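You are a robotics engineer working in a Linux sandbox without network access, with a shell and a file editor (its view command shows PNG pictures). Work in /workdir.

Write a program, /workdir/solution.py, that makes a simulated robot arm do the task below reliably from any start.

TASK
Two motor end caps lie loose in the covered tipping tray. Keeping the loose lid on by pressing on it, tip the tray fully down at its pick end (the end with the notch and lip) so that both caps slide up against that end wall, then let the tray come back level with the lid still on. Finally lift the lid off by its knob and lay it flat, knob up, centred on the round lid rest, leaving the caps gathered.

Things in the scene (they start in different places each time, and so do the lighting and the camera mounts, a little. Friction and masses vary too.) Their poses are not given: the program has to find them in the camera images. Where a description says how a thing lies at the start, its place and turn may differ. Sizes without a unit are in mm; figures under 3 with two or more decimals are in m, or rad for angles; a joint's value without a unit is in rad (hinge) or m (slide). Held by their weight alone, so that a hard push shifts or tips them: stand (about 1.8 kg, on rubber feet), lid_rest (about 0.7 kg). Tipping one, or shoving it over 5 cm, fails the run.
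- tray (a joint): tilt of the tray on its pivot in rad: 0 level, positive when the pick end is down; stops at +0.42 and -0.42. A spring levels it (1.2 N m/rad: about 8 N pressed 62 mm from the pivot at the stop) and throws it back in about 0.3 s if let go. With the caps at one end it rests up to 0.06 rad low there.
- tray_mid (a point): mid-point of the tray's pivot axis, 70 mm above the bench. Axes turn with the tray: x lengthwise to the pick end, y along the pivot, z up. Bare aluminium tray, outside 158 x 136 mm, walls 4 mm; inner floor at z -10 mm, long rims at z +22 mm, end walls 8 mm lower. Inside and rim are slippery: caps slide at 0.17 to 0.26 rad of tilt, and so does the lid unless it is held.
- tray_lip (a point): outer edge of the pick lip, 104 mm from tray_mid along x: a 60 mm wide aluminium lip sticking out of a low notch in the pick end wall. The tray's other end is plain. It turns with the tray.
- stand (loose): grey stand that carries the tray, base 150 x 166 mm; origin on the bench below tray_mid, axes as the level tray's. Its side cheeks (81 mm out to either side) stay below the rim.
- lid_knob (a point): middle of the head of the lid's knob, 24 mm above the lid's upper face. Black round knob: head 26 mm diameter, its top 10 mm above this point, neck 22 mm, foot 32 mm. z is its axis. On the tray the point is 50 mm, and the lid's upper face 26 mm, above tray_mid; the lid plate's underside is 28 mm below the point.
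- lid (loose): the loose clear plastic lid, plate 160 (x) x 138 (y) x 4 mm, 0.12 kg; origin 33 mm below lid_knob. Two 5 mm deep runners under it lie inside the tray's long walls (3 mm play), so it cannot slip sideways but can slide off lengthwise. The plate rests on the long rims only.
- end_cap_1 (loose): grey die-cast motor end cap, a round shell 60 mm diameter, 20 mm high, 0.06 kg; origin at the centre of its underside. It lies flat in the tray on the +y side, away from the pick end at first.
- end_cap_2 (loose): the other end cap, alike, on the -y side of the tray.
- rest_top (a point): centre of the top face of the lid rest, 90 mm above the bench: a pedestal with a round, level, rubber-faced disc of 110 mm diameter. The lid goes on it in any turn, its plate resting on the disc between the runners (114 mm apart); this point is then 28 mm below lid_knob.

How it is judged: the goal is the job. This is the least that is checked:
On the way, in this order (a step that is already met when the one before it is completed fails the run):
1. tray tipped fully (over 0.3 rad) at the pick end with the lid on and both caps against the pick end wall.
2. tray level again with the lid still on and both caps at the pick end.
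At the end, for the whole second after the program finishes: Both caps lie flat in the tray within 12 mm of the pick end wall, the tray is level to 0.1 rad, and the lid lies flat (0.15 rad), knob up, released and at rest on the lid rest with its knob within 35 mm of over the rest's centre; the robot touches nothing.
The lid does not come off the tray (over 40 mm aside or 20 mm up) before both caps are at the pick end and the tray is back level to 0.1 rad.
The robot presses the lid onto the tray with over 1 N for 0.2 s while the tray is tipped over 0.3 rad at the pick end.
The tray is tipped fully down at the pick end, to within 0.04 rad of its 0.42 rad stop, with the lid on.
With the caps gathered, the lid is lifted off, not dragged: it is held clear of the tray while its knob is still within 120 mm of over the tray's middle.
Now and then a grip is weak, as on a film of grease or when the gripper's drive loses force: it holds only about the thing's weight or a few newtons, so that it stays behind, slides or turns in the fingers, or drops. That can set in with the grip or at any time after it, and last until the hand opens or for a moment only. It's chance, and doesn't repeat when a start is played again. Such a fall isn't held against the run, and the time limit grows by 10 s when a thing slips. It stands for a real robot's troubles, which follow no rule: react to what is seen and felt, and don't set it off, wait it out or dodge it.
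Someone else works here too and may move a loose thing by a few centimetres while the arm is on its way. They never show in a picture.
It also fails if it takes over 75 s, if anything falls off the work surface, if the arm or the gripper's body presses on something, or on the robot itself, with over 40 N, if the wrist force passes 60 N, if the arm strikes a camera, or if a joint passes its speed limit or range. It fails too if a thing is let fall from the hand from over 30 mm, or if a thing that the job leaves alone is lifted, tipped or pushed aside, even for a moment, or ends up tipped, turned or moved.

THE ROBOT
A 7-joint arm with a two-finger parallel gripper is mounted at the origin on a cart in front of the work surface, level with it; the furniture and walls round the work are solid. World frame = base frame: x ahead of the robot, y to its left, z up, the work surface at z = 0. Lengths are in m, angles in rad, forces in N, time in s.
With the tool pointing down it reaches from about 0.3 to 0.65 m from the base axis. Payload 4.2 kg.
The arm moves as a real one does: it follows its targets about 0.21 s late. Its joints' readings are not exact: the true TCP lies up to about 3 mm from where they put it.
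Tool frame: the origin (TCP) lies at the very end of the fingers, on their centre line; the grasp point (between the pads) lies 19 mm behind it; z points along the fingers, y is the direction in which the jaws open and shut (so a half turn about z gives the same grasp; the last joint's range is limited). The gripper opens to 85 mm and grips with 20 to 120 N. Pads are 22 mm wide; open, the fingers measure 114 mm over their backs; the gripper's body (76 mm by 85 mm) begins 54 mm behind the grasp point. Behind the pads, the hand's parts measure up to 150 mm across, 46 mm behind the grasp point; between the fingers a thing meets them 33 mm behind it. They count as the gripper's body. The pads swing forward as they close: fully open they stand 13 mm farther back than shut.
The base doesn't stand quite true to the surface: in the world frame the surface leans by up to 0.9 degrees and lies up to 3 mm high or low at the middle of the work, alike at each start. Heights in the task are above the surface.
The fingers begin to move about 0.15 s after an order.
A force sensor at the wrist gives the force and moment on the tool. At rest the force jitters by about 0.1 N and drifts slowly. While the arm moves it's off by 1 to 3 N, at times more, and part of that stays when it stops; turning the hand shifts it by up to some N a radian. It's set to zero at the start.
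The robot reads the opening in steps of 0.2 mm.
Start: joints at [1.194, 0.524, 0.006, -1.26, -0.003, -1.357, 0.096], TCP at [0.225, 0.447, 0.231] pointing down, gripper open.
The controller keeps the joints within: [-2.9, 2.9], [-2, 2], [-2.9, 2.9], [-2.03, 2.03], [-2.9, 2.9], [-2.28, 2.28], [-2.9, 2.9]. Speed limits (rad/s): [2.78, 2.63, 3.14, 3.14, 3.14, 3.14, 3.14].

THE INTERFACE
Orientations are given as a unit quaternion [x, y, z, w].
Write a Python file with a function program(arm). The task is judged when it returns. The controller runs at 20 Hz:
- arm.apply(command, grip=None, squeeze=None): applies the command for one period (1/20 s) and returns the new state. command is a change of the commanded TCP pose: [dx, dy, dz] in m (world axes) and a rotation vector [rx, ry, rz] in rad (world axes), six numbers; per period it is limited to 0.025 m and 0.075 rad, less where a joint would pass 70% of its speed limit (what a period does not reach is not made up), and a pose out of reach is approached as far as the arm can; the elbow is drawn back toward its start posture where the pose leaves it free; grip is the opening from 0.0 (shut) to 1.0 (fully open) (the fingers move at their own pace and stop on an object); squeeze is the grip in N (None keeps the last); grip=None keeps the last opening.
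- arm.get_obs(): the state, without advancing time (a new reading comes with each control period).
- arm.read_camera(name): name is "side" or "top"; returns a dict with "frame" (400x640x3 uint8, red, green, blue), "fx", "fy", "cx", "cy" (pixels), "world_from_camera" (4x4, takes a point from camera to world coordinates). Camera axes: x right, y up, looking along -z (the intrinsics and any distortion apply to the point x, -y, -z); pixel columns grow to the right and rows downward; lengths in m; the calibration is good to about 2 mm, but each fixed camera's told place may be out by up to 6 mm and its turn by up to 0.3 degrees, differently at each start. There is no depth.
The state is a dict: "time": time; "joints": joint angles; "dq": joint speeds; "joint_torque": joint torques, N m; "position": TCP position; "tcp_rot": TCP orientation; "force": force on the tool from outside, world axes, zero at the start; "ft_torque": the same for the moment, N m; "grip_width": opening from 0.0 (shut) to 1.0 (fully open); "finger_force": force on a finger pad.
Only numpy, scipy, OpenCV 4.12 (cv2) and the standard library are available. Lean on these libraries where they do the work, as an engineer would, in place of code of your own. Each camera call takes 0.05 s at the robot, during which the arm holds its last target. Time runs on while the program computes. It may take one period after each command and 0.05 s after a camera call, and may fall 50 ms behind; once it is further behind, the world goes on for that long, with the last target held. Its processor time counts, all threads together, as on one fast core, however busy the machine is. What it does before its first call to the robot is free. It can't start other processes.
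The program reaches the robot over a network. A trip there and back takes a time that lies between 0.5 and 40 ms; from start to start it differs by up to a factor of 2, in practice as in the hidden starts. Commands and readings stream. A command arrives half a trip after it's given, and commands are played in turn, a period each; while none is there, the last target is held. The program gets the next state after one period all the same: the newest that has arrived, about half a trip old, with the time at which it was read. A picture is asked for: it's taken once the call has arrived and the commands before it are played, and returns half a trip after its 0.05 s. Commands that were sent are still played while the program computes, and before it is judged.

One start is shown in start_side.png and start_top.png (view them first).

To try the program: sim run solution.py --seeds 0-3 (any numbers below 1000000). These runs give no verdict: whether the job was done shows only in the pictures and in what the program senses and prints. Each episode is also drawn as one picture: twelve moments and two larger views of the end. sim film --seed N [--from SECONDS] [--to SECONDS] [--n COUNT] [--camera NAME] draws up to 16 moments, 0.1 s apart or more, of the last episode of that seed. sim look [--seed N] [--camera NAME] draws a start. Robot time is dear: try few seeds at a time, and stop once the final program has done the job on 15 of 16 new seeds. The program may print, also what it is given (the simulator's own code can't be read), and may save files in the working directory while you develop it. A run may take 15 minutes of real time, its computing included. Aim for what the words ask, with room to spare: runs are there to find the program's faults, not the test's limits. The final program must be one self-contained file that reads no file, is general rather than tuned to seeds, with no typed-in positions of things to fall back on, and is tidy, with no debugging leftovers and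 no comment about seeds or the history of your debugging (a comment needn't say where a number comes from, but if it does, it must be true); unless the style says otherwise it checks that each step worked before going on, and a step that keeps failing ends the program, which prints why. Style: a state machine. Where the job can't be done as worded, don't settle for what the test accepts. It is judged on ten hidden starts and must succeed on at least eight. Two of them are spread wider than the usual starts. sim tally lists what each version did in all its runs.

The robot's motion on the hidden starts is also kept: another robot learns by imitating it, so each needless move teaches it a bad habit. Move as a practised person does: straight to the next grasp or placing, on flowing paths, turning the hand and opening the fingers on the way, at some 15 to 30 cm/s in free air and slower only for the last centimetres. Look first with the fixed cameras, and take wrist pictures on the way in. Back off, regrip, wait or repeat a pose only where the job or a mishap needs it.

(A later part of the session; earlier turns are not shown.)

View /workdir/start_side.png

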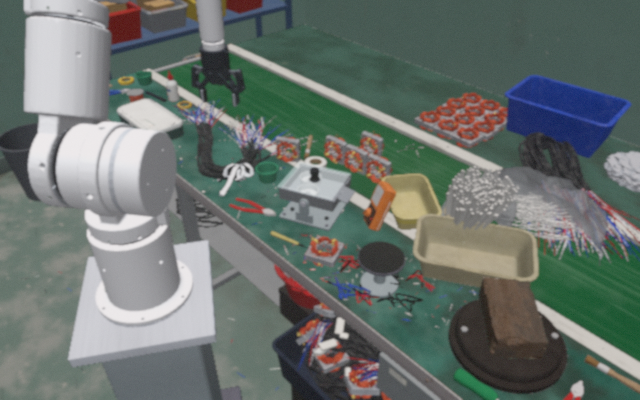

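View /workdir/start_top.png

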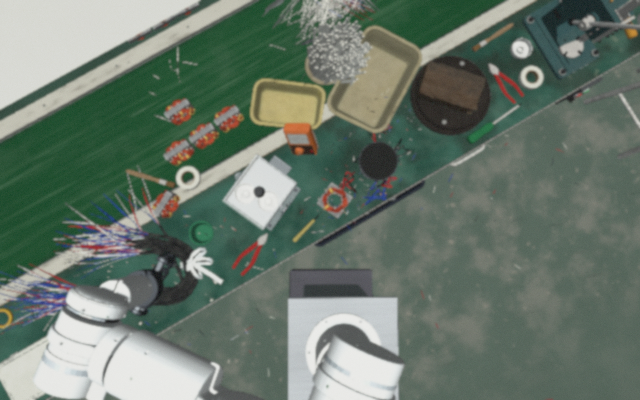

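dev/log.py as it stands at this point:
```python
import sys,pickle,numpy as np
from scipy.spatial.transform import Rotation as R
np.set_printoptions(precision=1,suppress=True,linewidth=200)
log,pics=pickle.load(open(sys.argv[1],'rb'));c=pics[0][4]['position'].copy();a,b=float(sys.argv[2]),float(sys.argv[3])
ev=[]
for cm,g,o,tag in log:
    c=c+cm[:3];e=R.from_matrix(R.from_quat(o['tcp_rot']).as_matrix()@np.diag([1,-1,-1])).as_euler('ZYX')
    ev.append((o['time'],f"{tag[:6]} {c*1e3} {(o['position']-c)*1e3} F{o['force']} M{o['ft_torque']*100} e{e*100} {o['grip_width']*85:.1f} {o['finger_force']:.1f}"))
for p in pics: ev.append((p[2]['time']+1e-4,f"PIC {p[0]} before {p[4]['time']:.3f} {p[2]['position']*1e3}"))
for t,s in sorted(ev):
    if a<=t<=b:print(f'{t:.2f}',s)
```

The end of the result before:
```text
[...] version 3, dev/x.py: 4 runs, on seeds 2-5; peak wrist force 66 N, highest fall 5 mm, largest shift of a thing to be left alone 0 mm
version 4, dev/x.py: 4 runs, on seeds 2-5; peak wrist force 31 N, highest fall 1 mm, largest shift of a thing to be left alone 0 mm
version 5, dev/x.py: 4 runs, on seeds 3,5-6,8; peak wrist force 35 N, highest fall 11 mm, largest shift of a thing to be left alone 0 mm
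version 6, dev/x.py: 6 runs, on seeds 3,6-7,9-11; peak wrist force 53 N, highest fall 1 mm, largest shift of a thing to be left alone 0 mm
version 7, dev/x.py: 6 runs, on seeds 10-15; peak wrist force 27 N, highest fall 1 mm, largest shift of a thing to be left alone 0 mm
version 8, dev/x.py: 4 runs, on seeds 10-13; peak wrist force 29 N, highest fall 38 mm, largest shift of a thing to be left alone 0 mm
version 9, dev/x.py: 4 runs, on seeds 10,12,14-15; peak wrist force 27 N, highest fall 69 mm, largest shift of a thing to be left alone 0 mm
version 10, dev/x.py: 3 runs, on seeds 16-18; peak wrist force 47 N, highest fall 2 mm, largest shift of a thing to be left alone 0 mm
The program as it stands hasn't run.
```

```bash
cd /workdir; sed -n 330,352p dev/motion.py; ls -t data/r_* | head -5; f=$(ls -t data/r_*|head -1); python3 - <<E
import pickle
log,p=pickle.load(open("$f",'rb'))
t=None
for c,g,o,tag in log:
    if tag!=t: print(round(o['time'],2),tag); t=tag
E
cat dev/t9.py
```

```text
        found = find_tray(top)
        if found is None:
            raise StepFailed("cannot find the tray and its lip", self.survey)
        tray, from_top = found
        from_side, score = side.dark_shapes(KNOB_SHAPE, from_top, 12, 150)[0]
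        rest = find_rest(top, side)
        if score < 0.55 or rest is None:
            raise StepFailed("cannot find the knob and the rest in both pictures", self.survey)
        across = side.across(from_side)[0]
        gap = from_side - from_top
        knob = from_top + 0.25 * gap + 0.25 * across * (across @ gap)
        tray[:3] += knob - from_top
        tray[4] = -RESTING_TILT / 2
        side.eye += knob - from_side
        self.tray, self.first_tray, self.first_side = tray, tray.copy(), side
        self.shift = {"top": knob - from_top, "side": knob - from_side}
        self.rest = rest + np.r_[knob - from_side, 0, 0, 0]
        self.knob_on_tray = (knob - self.tray[:3]) @ turn(*self.tray[3:])
        DEBUG('survey', self.tray * 1e3, score, self.rest * 1e3, self.knob_on_tray * 1e3)
        return self.approach

    def approach(self):
        """Bring the shut fingers over the pick end; see that the tray is still there."""
data/r_21630783_3110.pkl
data/r_21626619_3108.pkl
data/r_21625352_3106.pkl
0.18 approach
2.27 tip
4.77 level
5.83 take_from_tray
6.36 close
6.91 lift
7.16 set_back
9.26 close
9.71 lift
9.76 back_off
10.11 carry
11.88 place
14.29 release
import sys,pickle,numpy as np
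from scipy.spatial.transform import Rotation as R
np.set_printoptions(precision=1,suppress=True,linewidth=200)
for f in sys.argv[1:]:
    log,pics=pickle.load(open(f,'rb'));print(f)
    for i,(c,g,o,t) in enumerate(log):
        if (t=='close' and o['grip_width']*85<50) or (t=='carry' and log[i-2][3]=='close'):
            H=R.from_quat(o['tcp_rot']).as_matrix()@np.diag([1,-1,-1])
            print(' ',t,round(o['grip_width']*85,1),round(o['finger_force'],1),o['position']*1e3,'F',o['force']@H,'M',o['ft_torque']@H*100,'jaw',H[:2,1]*10)
```

```bash
cd /workdir; python3 dev/log.py data/r_21630783_3110.pkl 5.7 10.2 | cut -c1-170
```

```text
5.72 level [416.7 220.4 103.1] [-7.5 -4.1 -7.2] F[ 0.2 -1.   0.2] M[-1.9  0.   0.9] e[53.9 -0.   0. ] 25.6 0.0
5.78 PIC side before 5.717 [411.6 217.7  99. ]
5.83 take_f [419.9 222.  103.6] [-6.3 -3.1 -2.5] F[-0.3  0.4  0.5] M[1.1 1.3 0.1] e[53.9 -0.3  0. ] 43.0 0.0
5.88 take_f [424.8 224.3 103.8] [-9.4 -4.4 -1.1] F[-0.7  0.1 -0.4] M[-0.9 -0.8  0.9] e[53.9 -0.4  0.1] 50.5 0.0
5.93 take_f [430.9 227.1 103.9] [-13.9  -6.3   0.2] F[-0.5 -0.4 -0. ] M[-2.   1.8  1.4] e[53.9 -0.6  0.1] 54.7 0.0
5.98 take_f [437.6 230.  103.8] [-18.3  -7.9   2. ] F[-0.4 -0.1  0.2] M[-1.6  3.2  0.7] e[53.9 -0.8  0.1] 55.0 0.0
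6.03 take_f [444.4 232.9 103.7] [-21.4  -8.8   3.9] F[ 0.1  0.7 -0.1] M[-1.3  3.   0.3] e[53.9 -1.3  0.1] 55.0 0.0
6.08 take_f [450.6 235.6 103.5] [-22.9  -9.    5.1] F[-0.3 -0.1  0. ] M[-2.2  1.5  0. ] e[53.9 -1.8  0.1] 55.0 0.0
6.13 take_f [455.8 237.7 103.3] [-22.7  -8.6   5.3] F[-0.5 -0.2  0.1] M[-0.   1.9  2.3] e[54.  -2.2  0.1] 55.0 0.0
6.18 take_f [459.3 239.2 103.1] [-20.6  -7.7   4.6] F[-0.1  0.6 -0.3] M[ 0.4  0.8 -0.3] e[54.  -2.6  0.1] 55.0 0.0
6.23 take_f [460.6 239.7 103.1] [-16.4  -6.1   3.6] F[ 0.3  0.6 -1.5] M[-2.3 -2.1  0.1] e[53.9 -2.9  0.1] 55.0 0.0
6.31 PIC side before 6.233 [451.5 236.3 105. ]
6.36 close [460.6 239.7 103.1] [-5.6 -2.4  1. ] F[-0.3  0.  -0.3] M[-0.8 -1.1  0.1] e[53.8 -3.6  0. ] 55.0 0.0
6.41 close [460.6 239.7 103.1] [-3.3 -1.8  0.2] F[-0.1 -0.2  0. ] M[ 0.1 -1.4 -0. ] e[53.7 -3.7  0. ] 55.0 0.0
6.46 close [460.6 239.7 103.1] [-2.  -1.4 -0.2] F[ 0.2 -0.1  0.3] M[0.2 1.3 0.8] e[53.7 -3.8  0. ] 55.0 0.0
6.51 close [460.6 239.7 103.1] [-1.2 -1.1 -0.1] F[ 0.2 -0.1 -0. ] M[-1.   1.5  1. ] e[53.7 -3.8 -0. ] 55.0 0.0
6.56 close [460.6 239.7 103.1] [-0.7 -0.6  0.2] F[ 0.3 -0.2  0.1] M[-2.1  1.4 -0. ] e[53.8 -3.9 -0. ] 55.0 0.0
6.61 close [460.6 239.7 103.1] [-0.5 -0.2  0.3] F[ 0.3 -0.  -0.1] M[ 0.4  2.  -0. ] e[53.8 -4.  -0. ] 51.5 0.0
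6.66 close [460.6 239.7 103.1] [-0.4  0.1  0.3] F[ 0.3 -0.1  0.3] M[-1.1  3.5 -0.4] e[53.9 -4.  -0. ] 44.3 0.0
6.71 close [460.6 239.7 103.1] [-0.3  0.3  0.3] F[ 0.1 -0.1  0.3] M[-1.1  2.2  0.1] e[53.9 -4.  -0. ] 36.8 0.0
6.76 close [460.6 239.7 103.1] [-0.3  0.3  0.3] F[ 0.2 -0.2  0.2] M[-0.6  3.9  0.9] e[53.9 -4.  -0. ] 29.4 0.0
6.81 close [460.6 239.7 103.1] [-0.1  0.4  0.3] F[-2.2  1.6 14.8] M[23.2 39.9 -0.5] e[53.9 -4.1 -0. ] 24.4 38.5
6.86 close [460.3 240.  105.3] [ 0.3  0.2 -1.9] F[-3.5  1.1 15. ] M[18.8 56.6  1.5] e[53.9 -4.1 -0. ] 24.1 38.4
6.91 lift [460.3 240.  109.2] [ 0.5  0.3 -5.8] F[-3.7  1.3 16.3] M[21.4 62.7  1.1] e[53.9 -4.1 -0. ] 24.1 38.4
6.96 lift [460.3 240.  115.5] [  0.4   0.2 -12.1] F[-2.9  1.3 14.9] M[25.5 43.8  1. ] e[53.9 -4.  -0. ] 24.1 38.3
7.01 lift [460.3 240.  123.2] [ -0.3  -0.1 -19.8] F[0.3 0.2 0.8] M[ 1.1 -9.5 -0.7] e[53.9 -3.8 -0. ] 24.1 39.1
7.06 lift [460.3 240.  131.6] [ -1.4  -0.7 -27.5] F[-0.  -0.  -2.4] M[-2.   3.5 -0.9] e[53.9 -3.3 -0.1] 24.1 39.2
7.11 lift [460.3 240.  139.6] [ -2.4  -1.2 -33. ] F[-0.1 -0.4 -3. ] M[-2.5  4.1  0.9] e[53.9 -2.9 -0.1] 24.1 39.3
7.16 set_ba [460.3 240.  117.6] [-2.5 -1.3 -6. ] F[-0.6  0.5 -2.2] M[-2.6  3.   0.9] e[53.9 -2.8 -0.1] 24.1 39.3
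7.21 set_ba [460.3 240.  117.1] [-1.7 -0.8  1.6] F[-1.  -0.2 -0.1] M[-5.7  8.4  1.2] e[53.9 -3.1 -0. ] 24.1 39.3
7.26 set_ba [460.3 240.  116.6] [0.5 0.5 7.8] F[1.  0.1 1.4] M[  9.6 -10.    0.8] e[53.9 -4.  -0. ] 24.1 39.3
7.31 set_ba [460.3 240.  116.1] [ 1.2  0.9 10.4] F[ 0.  -0.6 -0.1] M[-0.7  0.   1.2] e[53.9 -4.4  0. ] 24.1 39.3
7.36 set_ba [460.3 240.  115.6] [ 1.5  1.2 10.8] F[ 0.1 -0.4 -1. ] M[-6.7  5.4  1.5] e[53.9 -4.5  0. ] 24.1 39.3
7.41 set_ba [460.3 240.  115.1] [ 2.2  1.7 10.4] F[ 0.6  0.3 -1. ] M[ 0.8 -0.7  0.7] e[53.9 -4.8  0.1] 24.1 39.3
7.46 set_ba [460.3 240.  114.6] [2.1 1.7 9.3] F[ 0.3  0.4 -0.8] M[-1.2  2.9  1.6] e[53.9 -4.9  0.1] 24.1 39.3
7.51 set_ba [460.3 240.  114.1] [1.4 1.4 7.8] F[ 0.2 -0.2 -1. ] M[-4.1  2.7  0.5] e[53.9 -4.7  0.1] 24.1 39.3
7.56 set_ba [460.3 240.  113.6] [0.9 1.1 6.3] F[ 0.3 -0.3 -1.9] M[-3.3  1.5  0.2] e[53.8 -4.5  0.1] 24.1 39.3
7.61 set_ba [460.3 240.  113.1] [0.6 0.9 5.1] F[ 0.2  0.4 -1.5] M[-1.7  4.5  0.1] e[53.8 -4.3  0.1] 24.1 39.3
7.66 set_ba [460.3 240.  112.6] [0.5 0.5 4.2] F[ 0.4 -0.2 -1. ] M[-2.7  4.1 -0.2] e[53.9 -4.2 -0. ] 24.1 39.3
7.71 set_ba [460.3 240.  112.1] [0.4 0.3 3.5] F[ 0.1  0.2 -1.1] M[-1.7  3.8  0.2] e[53.9 -4.1 -0. ] 24.1 39.3
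7.76 set_ba [460.3 240.  111.6] [0.3 0.3 3.2] F[ 0.3 -0.3 -1. ] M[-2.7  5.8  1. ] e[53.9 -4.1 -0. ] 24.1 39.3
7.81 set_ba [460.3 240.  111.1] [0.2 0.3 3. ] F[ 0.1 -0.2 -1.1] M[-2.1  2.6  0.7] e[53.9 -4.1 -0. ] 24.1 39.3
7.86 set_ba [460.3 240.  110.6] [0.2 0.3 3. ] F[ 0.3 -0.2 -0.9] M[-1.9  3.1 -1.1] e[53.9 -4.1 -0. ] 24.1 39.3
7.91 set_ba [460.3 240.  110.1] [0.3 0.3 2.9] F[ 0.4 -0.4 -0.9] M[-2.1  4.6  1.9] e[53.9 -4.1 -0. ] 24.1 39.3
7.96 set_ba [460.3 240.  109.6] [0.3 0.3 2.9] F[ 0.  -0.3 -1. ] M[-1.9  3.1 -0.6] e[53.9 -4.1 -0. ] 24.1 39.3
8.01 set_ba [460.3 240.  109.1] [0.3 0.3 2.9] F[ 0.  -0.3 -1.1] M[-2.1  4.   0.6] e[53.9 -4.1 -0. ] 24.1 39.3
8.06 set_ba [460.3 240.  108.6] [0.2 0.3 2.8] F[ 0.2 -0.1 -1. ] M[-2.5  5.   1.3] e[53.9 -4.1  0. ] 24.1 39.3
8.11 set_ba [460.3 240.  108.1] [0.2 0.3 2.8] F[-0.1  0.2 -0.9] M[-2.6  5.3 -0.1] e[53.9 -4.1 -0. ] 24.1 39.3
8.16 set_ba [460.3 240.  107.6] [0.2 0.3 2.7] F[-0.1  0.3 -0.8] M[-2.1  3.8 -0.5] e[53.9 -4.1 -0. ] 24.1 39.3
8.21 set_ba [460.3 240.  107.1] [0.2 0.3 2.7] F[-0.   0.1 -1.2] M[-4.4  3.7 -0.8] e[53.9 -4.1 -0. ] 24.1 39.3
8.26 set_ba [460.3 240.  106.6] [0.2 0.2 2.6] F[-0.1  0.2 -0.9] M[-2.4  3.5 -1.7] e[53.9 -4.1 -0. ] 24.1 39.3
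8.31 set_ba [460.3 240.  106.1] [0.2 0.2 2.6] F[ 0.1 -0.  -1.1] M[-1.3  1.9  0.5] e[53.9 -4.1  0. ] 24.1 39.3
8.36 set_ba [460.3 240.  105.6] [0.2 0.2 2.6] F[ 0.2 -0.1 -1.1] M[-2.5  3.3 -1.4] e[53.9 -4.1 -0. ] 24.1 39.3
8.41 set_ba [460.3 240.  105.1] [0.2 0.2 2.6] F[ 0.3 -0.3 -1.1] M[-2.4  3.  -0.2] e[53.9 -4.1 -0. ] 24.1 39.3
8.46 set_ba [460.3 240.  104.6] [0.2 0.2 2.6] F[ 0.3  0.  -1.4] M[-3.   2.1 -0.2] e[53.9 -4.1  0. ] 24.1 39.3
8.51 set_ba [460.3 240.  104.1] [0.2 0.2 2.6] F[ 0.5 -0.2 -1.4] M[-1.2  3.9 -1.8] e[53.9 -4.1  0. ] 24.1 39.3
8.56 set_ba [460.3 240.  103.6] [0.2 0.2 2.6] F[ 0.4 -0.  -0.9] M[-0.6  3.9  0.2] e[53.9 -4.1  0. ] 24.1 39.3
8.61 set_ba [460.3 240.  103.1] [0.2 0.2 2.6] F[ 0.5 -0.2 -0.9] M[-2.8  4.7  0.7] e[53.9 -4.1  0. ] 24.1 39.3
8.66 set_ba [460.3 240.  102.6] [0.2 0.2 2.6] F[-0.   0.1 -1. ] M[-2.6  2.3 -1.8] e[53.9 -4.1  0. ] 24.1 39.3
8.71 set_ba [460.3 240.  111.2] [ 0.2  0.2 -6.5] F[-0.2  0.  -1.1] M[-1.6  3.8  1.3] e[53.9 -4.1  0. ] 24.1 39.3
8.76 set_ba [460.3 240.  111.2] [ 0.1  0.2 -7. ] F[ 0.3 -0.  -1.4] M[-0.6  2.2 -0.6] e[53.9 -4.1  0. ] 24.1 39.3
8.81 set_ba [460.3 240.  111.2] [ 0.1  0.2 -7. ] F[ 0.4 -0.1 -1.3] M[-0.5  4.2  1.4] e[53.9 -4.1 -0. ] 24.1 39.3
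8.86 set_ba [460.3 240.  111.2] [ 0.2  0.2 -7. ] F[ 0.5 -0.2  0.2] M[-0.9  2.1 -0.1] e[53.9 -4.1 -0. ] 27.6 0.0
8.91 set_ba [460.3 240.  111.2] [-0.4 -0.3 -7. ] F[0.3 0.  0. ] M[ 2.2 -0.3  1. ] e[53.9 -3.9 -0.1] 34.8 0.0
8.96 set_ba [460.3 240.  111.2] [-1.9 -1.2 -6.9] F[ 0.1 -0.5 -0.1] M[-2.3  4.2  1.2] e[53.8 -3.4 -0.1] 42.3 0.0
9.01 set_ba [460.3 240.  110.3] [-2.3 -1.5 -5.2] F[ 0.1 -0.4  0. ] M[-2.5  1.9  0.3] e[53.8 -3.3 -0.1] 49.8 0.0
9.06 set_ba [460.5 240.  108.3] [-1.9 -1.1 -1.8] F[0.3 0.1 0.1] M[-0.8  3.   2.4] e[53.8 -3.4 -0. ] 54.7 0.0
9.11 set_ba [460.8 240.  105.9] [-1.4 -0.6  2. ] F[ 0.2 -0.6  0.3] M[-2.   1.3  1.4] e[53.8 -3.7 -0. ] 55.0 0.0
9.16 set_ba [461.  240.  103.9] [-1.1 -0.3  4.9] F[ 0.9 -0.3  0.4] M[0.1 2.4 1.9] e[53.9 -3.9 -0. ] 55.0 0.0
9.21 set_ba [461.  240.  103.1] [-1.1 -0.2  5.8] F[ 0.2 -0.4  0. ] M[-2.9  4.3  0.6] e[53.9 -3.9 -0. ] 55.0 0.0
9.26 close [461.  240.  103.1] [-1.1 -0.2  5.8] F[ 0.5 -0.3  0.2] M[-1.1  4.1  0.7] e[53.9 -3.9  0. ] 55.0 0.0
9.31 close [461.  240.  103.1] [-1.1 -0.2  5.8] F[ 0.2 -0.4  0.4] M[-3.5  6.3  0.3] e[53.8 -3.9  0. ] 55.0 0.0
9.36 close [461.  240.  103.1] [-0.1  0.4  5.8] F[ 0.2 -0.4  0.5] M[0.7 1.7 2.4] e[53.8 -4.2  0. ] 55.0 0.0
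9.41 close [461.  240.  103.1] [1.2 1.  5.8] F[0.3 0.  0. ] M[-0.5 -0.4 -0.8] e[53.8 -4.6  0. ] 51.5 0.0
9.46 close [461.  240.  103.1] [1.7 1.3 5.5] F[-0.1 -0.3  0. ] M[-1.8  2.3  0.2] e[53.8 -4.7  0. ] 44.3 0.0
9.51 close [461.  240.  103.1] [1.9 1.4 4.8] F[ 0.2 -0.1  0.2] M[-1.5  3.7  0.6] e[53.8 -4.7  0. ] 36.8 0.0
9.56 close [461.  240.  103.1] [2.  1.5 4. ] F[ 0.5 -0.4  0.4] M[0.6 2.5 2.8] e[53.9 -4.7  0. ] 29.4 0.0
9.61 close [461.  240.  103.1] [1.8 1.3 3.3] F[-4.9 -0.4 39.5] M[ 7.4 79.7 -0.9] e[53.9 -4.6  0. ] 24.4 37.2
9.66 close [460.3 240.  106.1] [2.6 1.3 0.2] F[-8.6  3.5 47. ] M[ 79.6 149.9   2. ] e[53.9 -4.6 -0. ] 24.4 37.4
9.71 lift [460.3 240.  110. ] [ 2.6  1.3 -3.7] F[-8.5  3.4 46.9] M[ 80.6 148.9   2.7] e[53.9 -4.6 -0. ] 24.4 37.4
9.76 back_o [461.5 241.8 114.1] [ 1.4 -0.6 -7.9] F[-8.7  3.4 46.9] M[ 78.7 150.    4.5] e[53.9 -4.6 -0. ] 24.4 37.4
9.81 back_o [461.5 241.8 115.3] [ 1.4 -0.6 -9. ] F[-8.5  3.6 46.7] M[ 76.  146.9   3.5] e[53.8 -4.6 -0. ] 24.4 37.4
9.86 back_o [461.5 241.8 118. ] [  1.2  -0.7 -11.7] F[-6.5  4.1 39.3] M[ 89.  109.9   4.8] e[53.8 -4.5 -0. ] 24.4 37.0
9.91 back_o [461.5 241.8 121.6] [  0.1  -1.1 -14.9] F[ 0.4 -0.3 -0.4] M[ 7.7 -5.  -0.8] e[53.8 -4.1 -0.1] 24.1 39.3
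9.96 back_o [461.5 241.8 125.3] [ -1.2  -1.3 -17.7] F[ 0.2  0.  -1.3] M[-1.8  7.5  0.3] e[53.9 -3.7 -0. ] 24.1 39.2
10.01 back_o [461.5 241.8 128. ] [ -1.9  -1.3 -18.8] F[ 0.6 -0.  -1.6] M[-3.1  5.6 -0. ] e[53.9 -3.4 -0. ] 24.1 39.3
10.06 back_o [461.5 241.8 129.1] [ -2.   -1.1 -16.8] F[-0.3 -0.2 -1.1] M[-3.   4.6  0.8] e[53.9 -3.3 -0. ] 24.1 39.3
10.11 carry [462.1 239.8 133.1] [ -2.1   1.5 -16.7] F[ 0.   0.2 -1.5] M[-3.1  2.5 -1. ] e[53.9 -3.4 -0. ] 24.1 39.3
10.16 carry [463.7 234.2 141.4] [ -3.1   7.6 -20.7] F[ 0.2  0.5 -1. ] M[-0.1  0.   0.3] e[54.  -3.7 -0. ] 24.1 39.3
```

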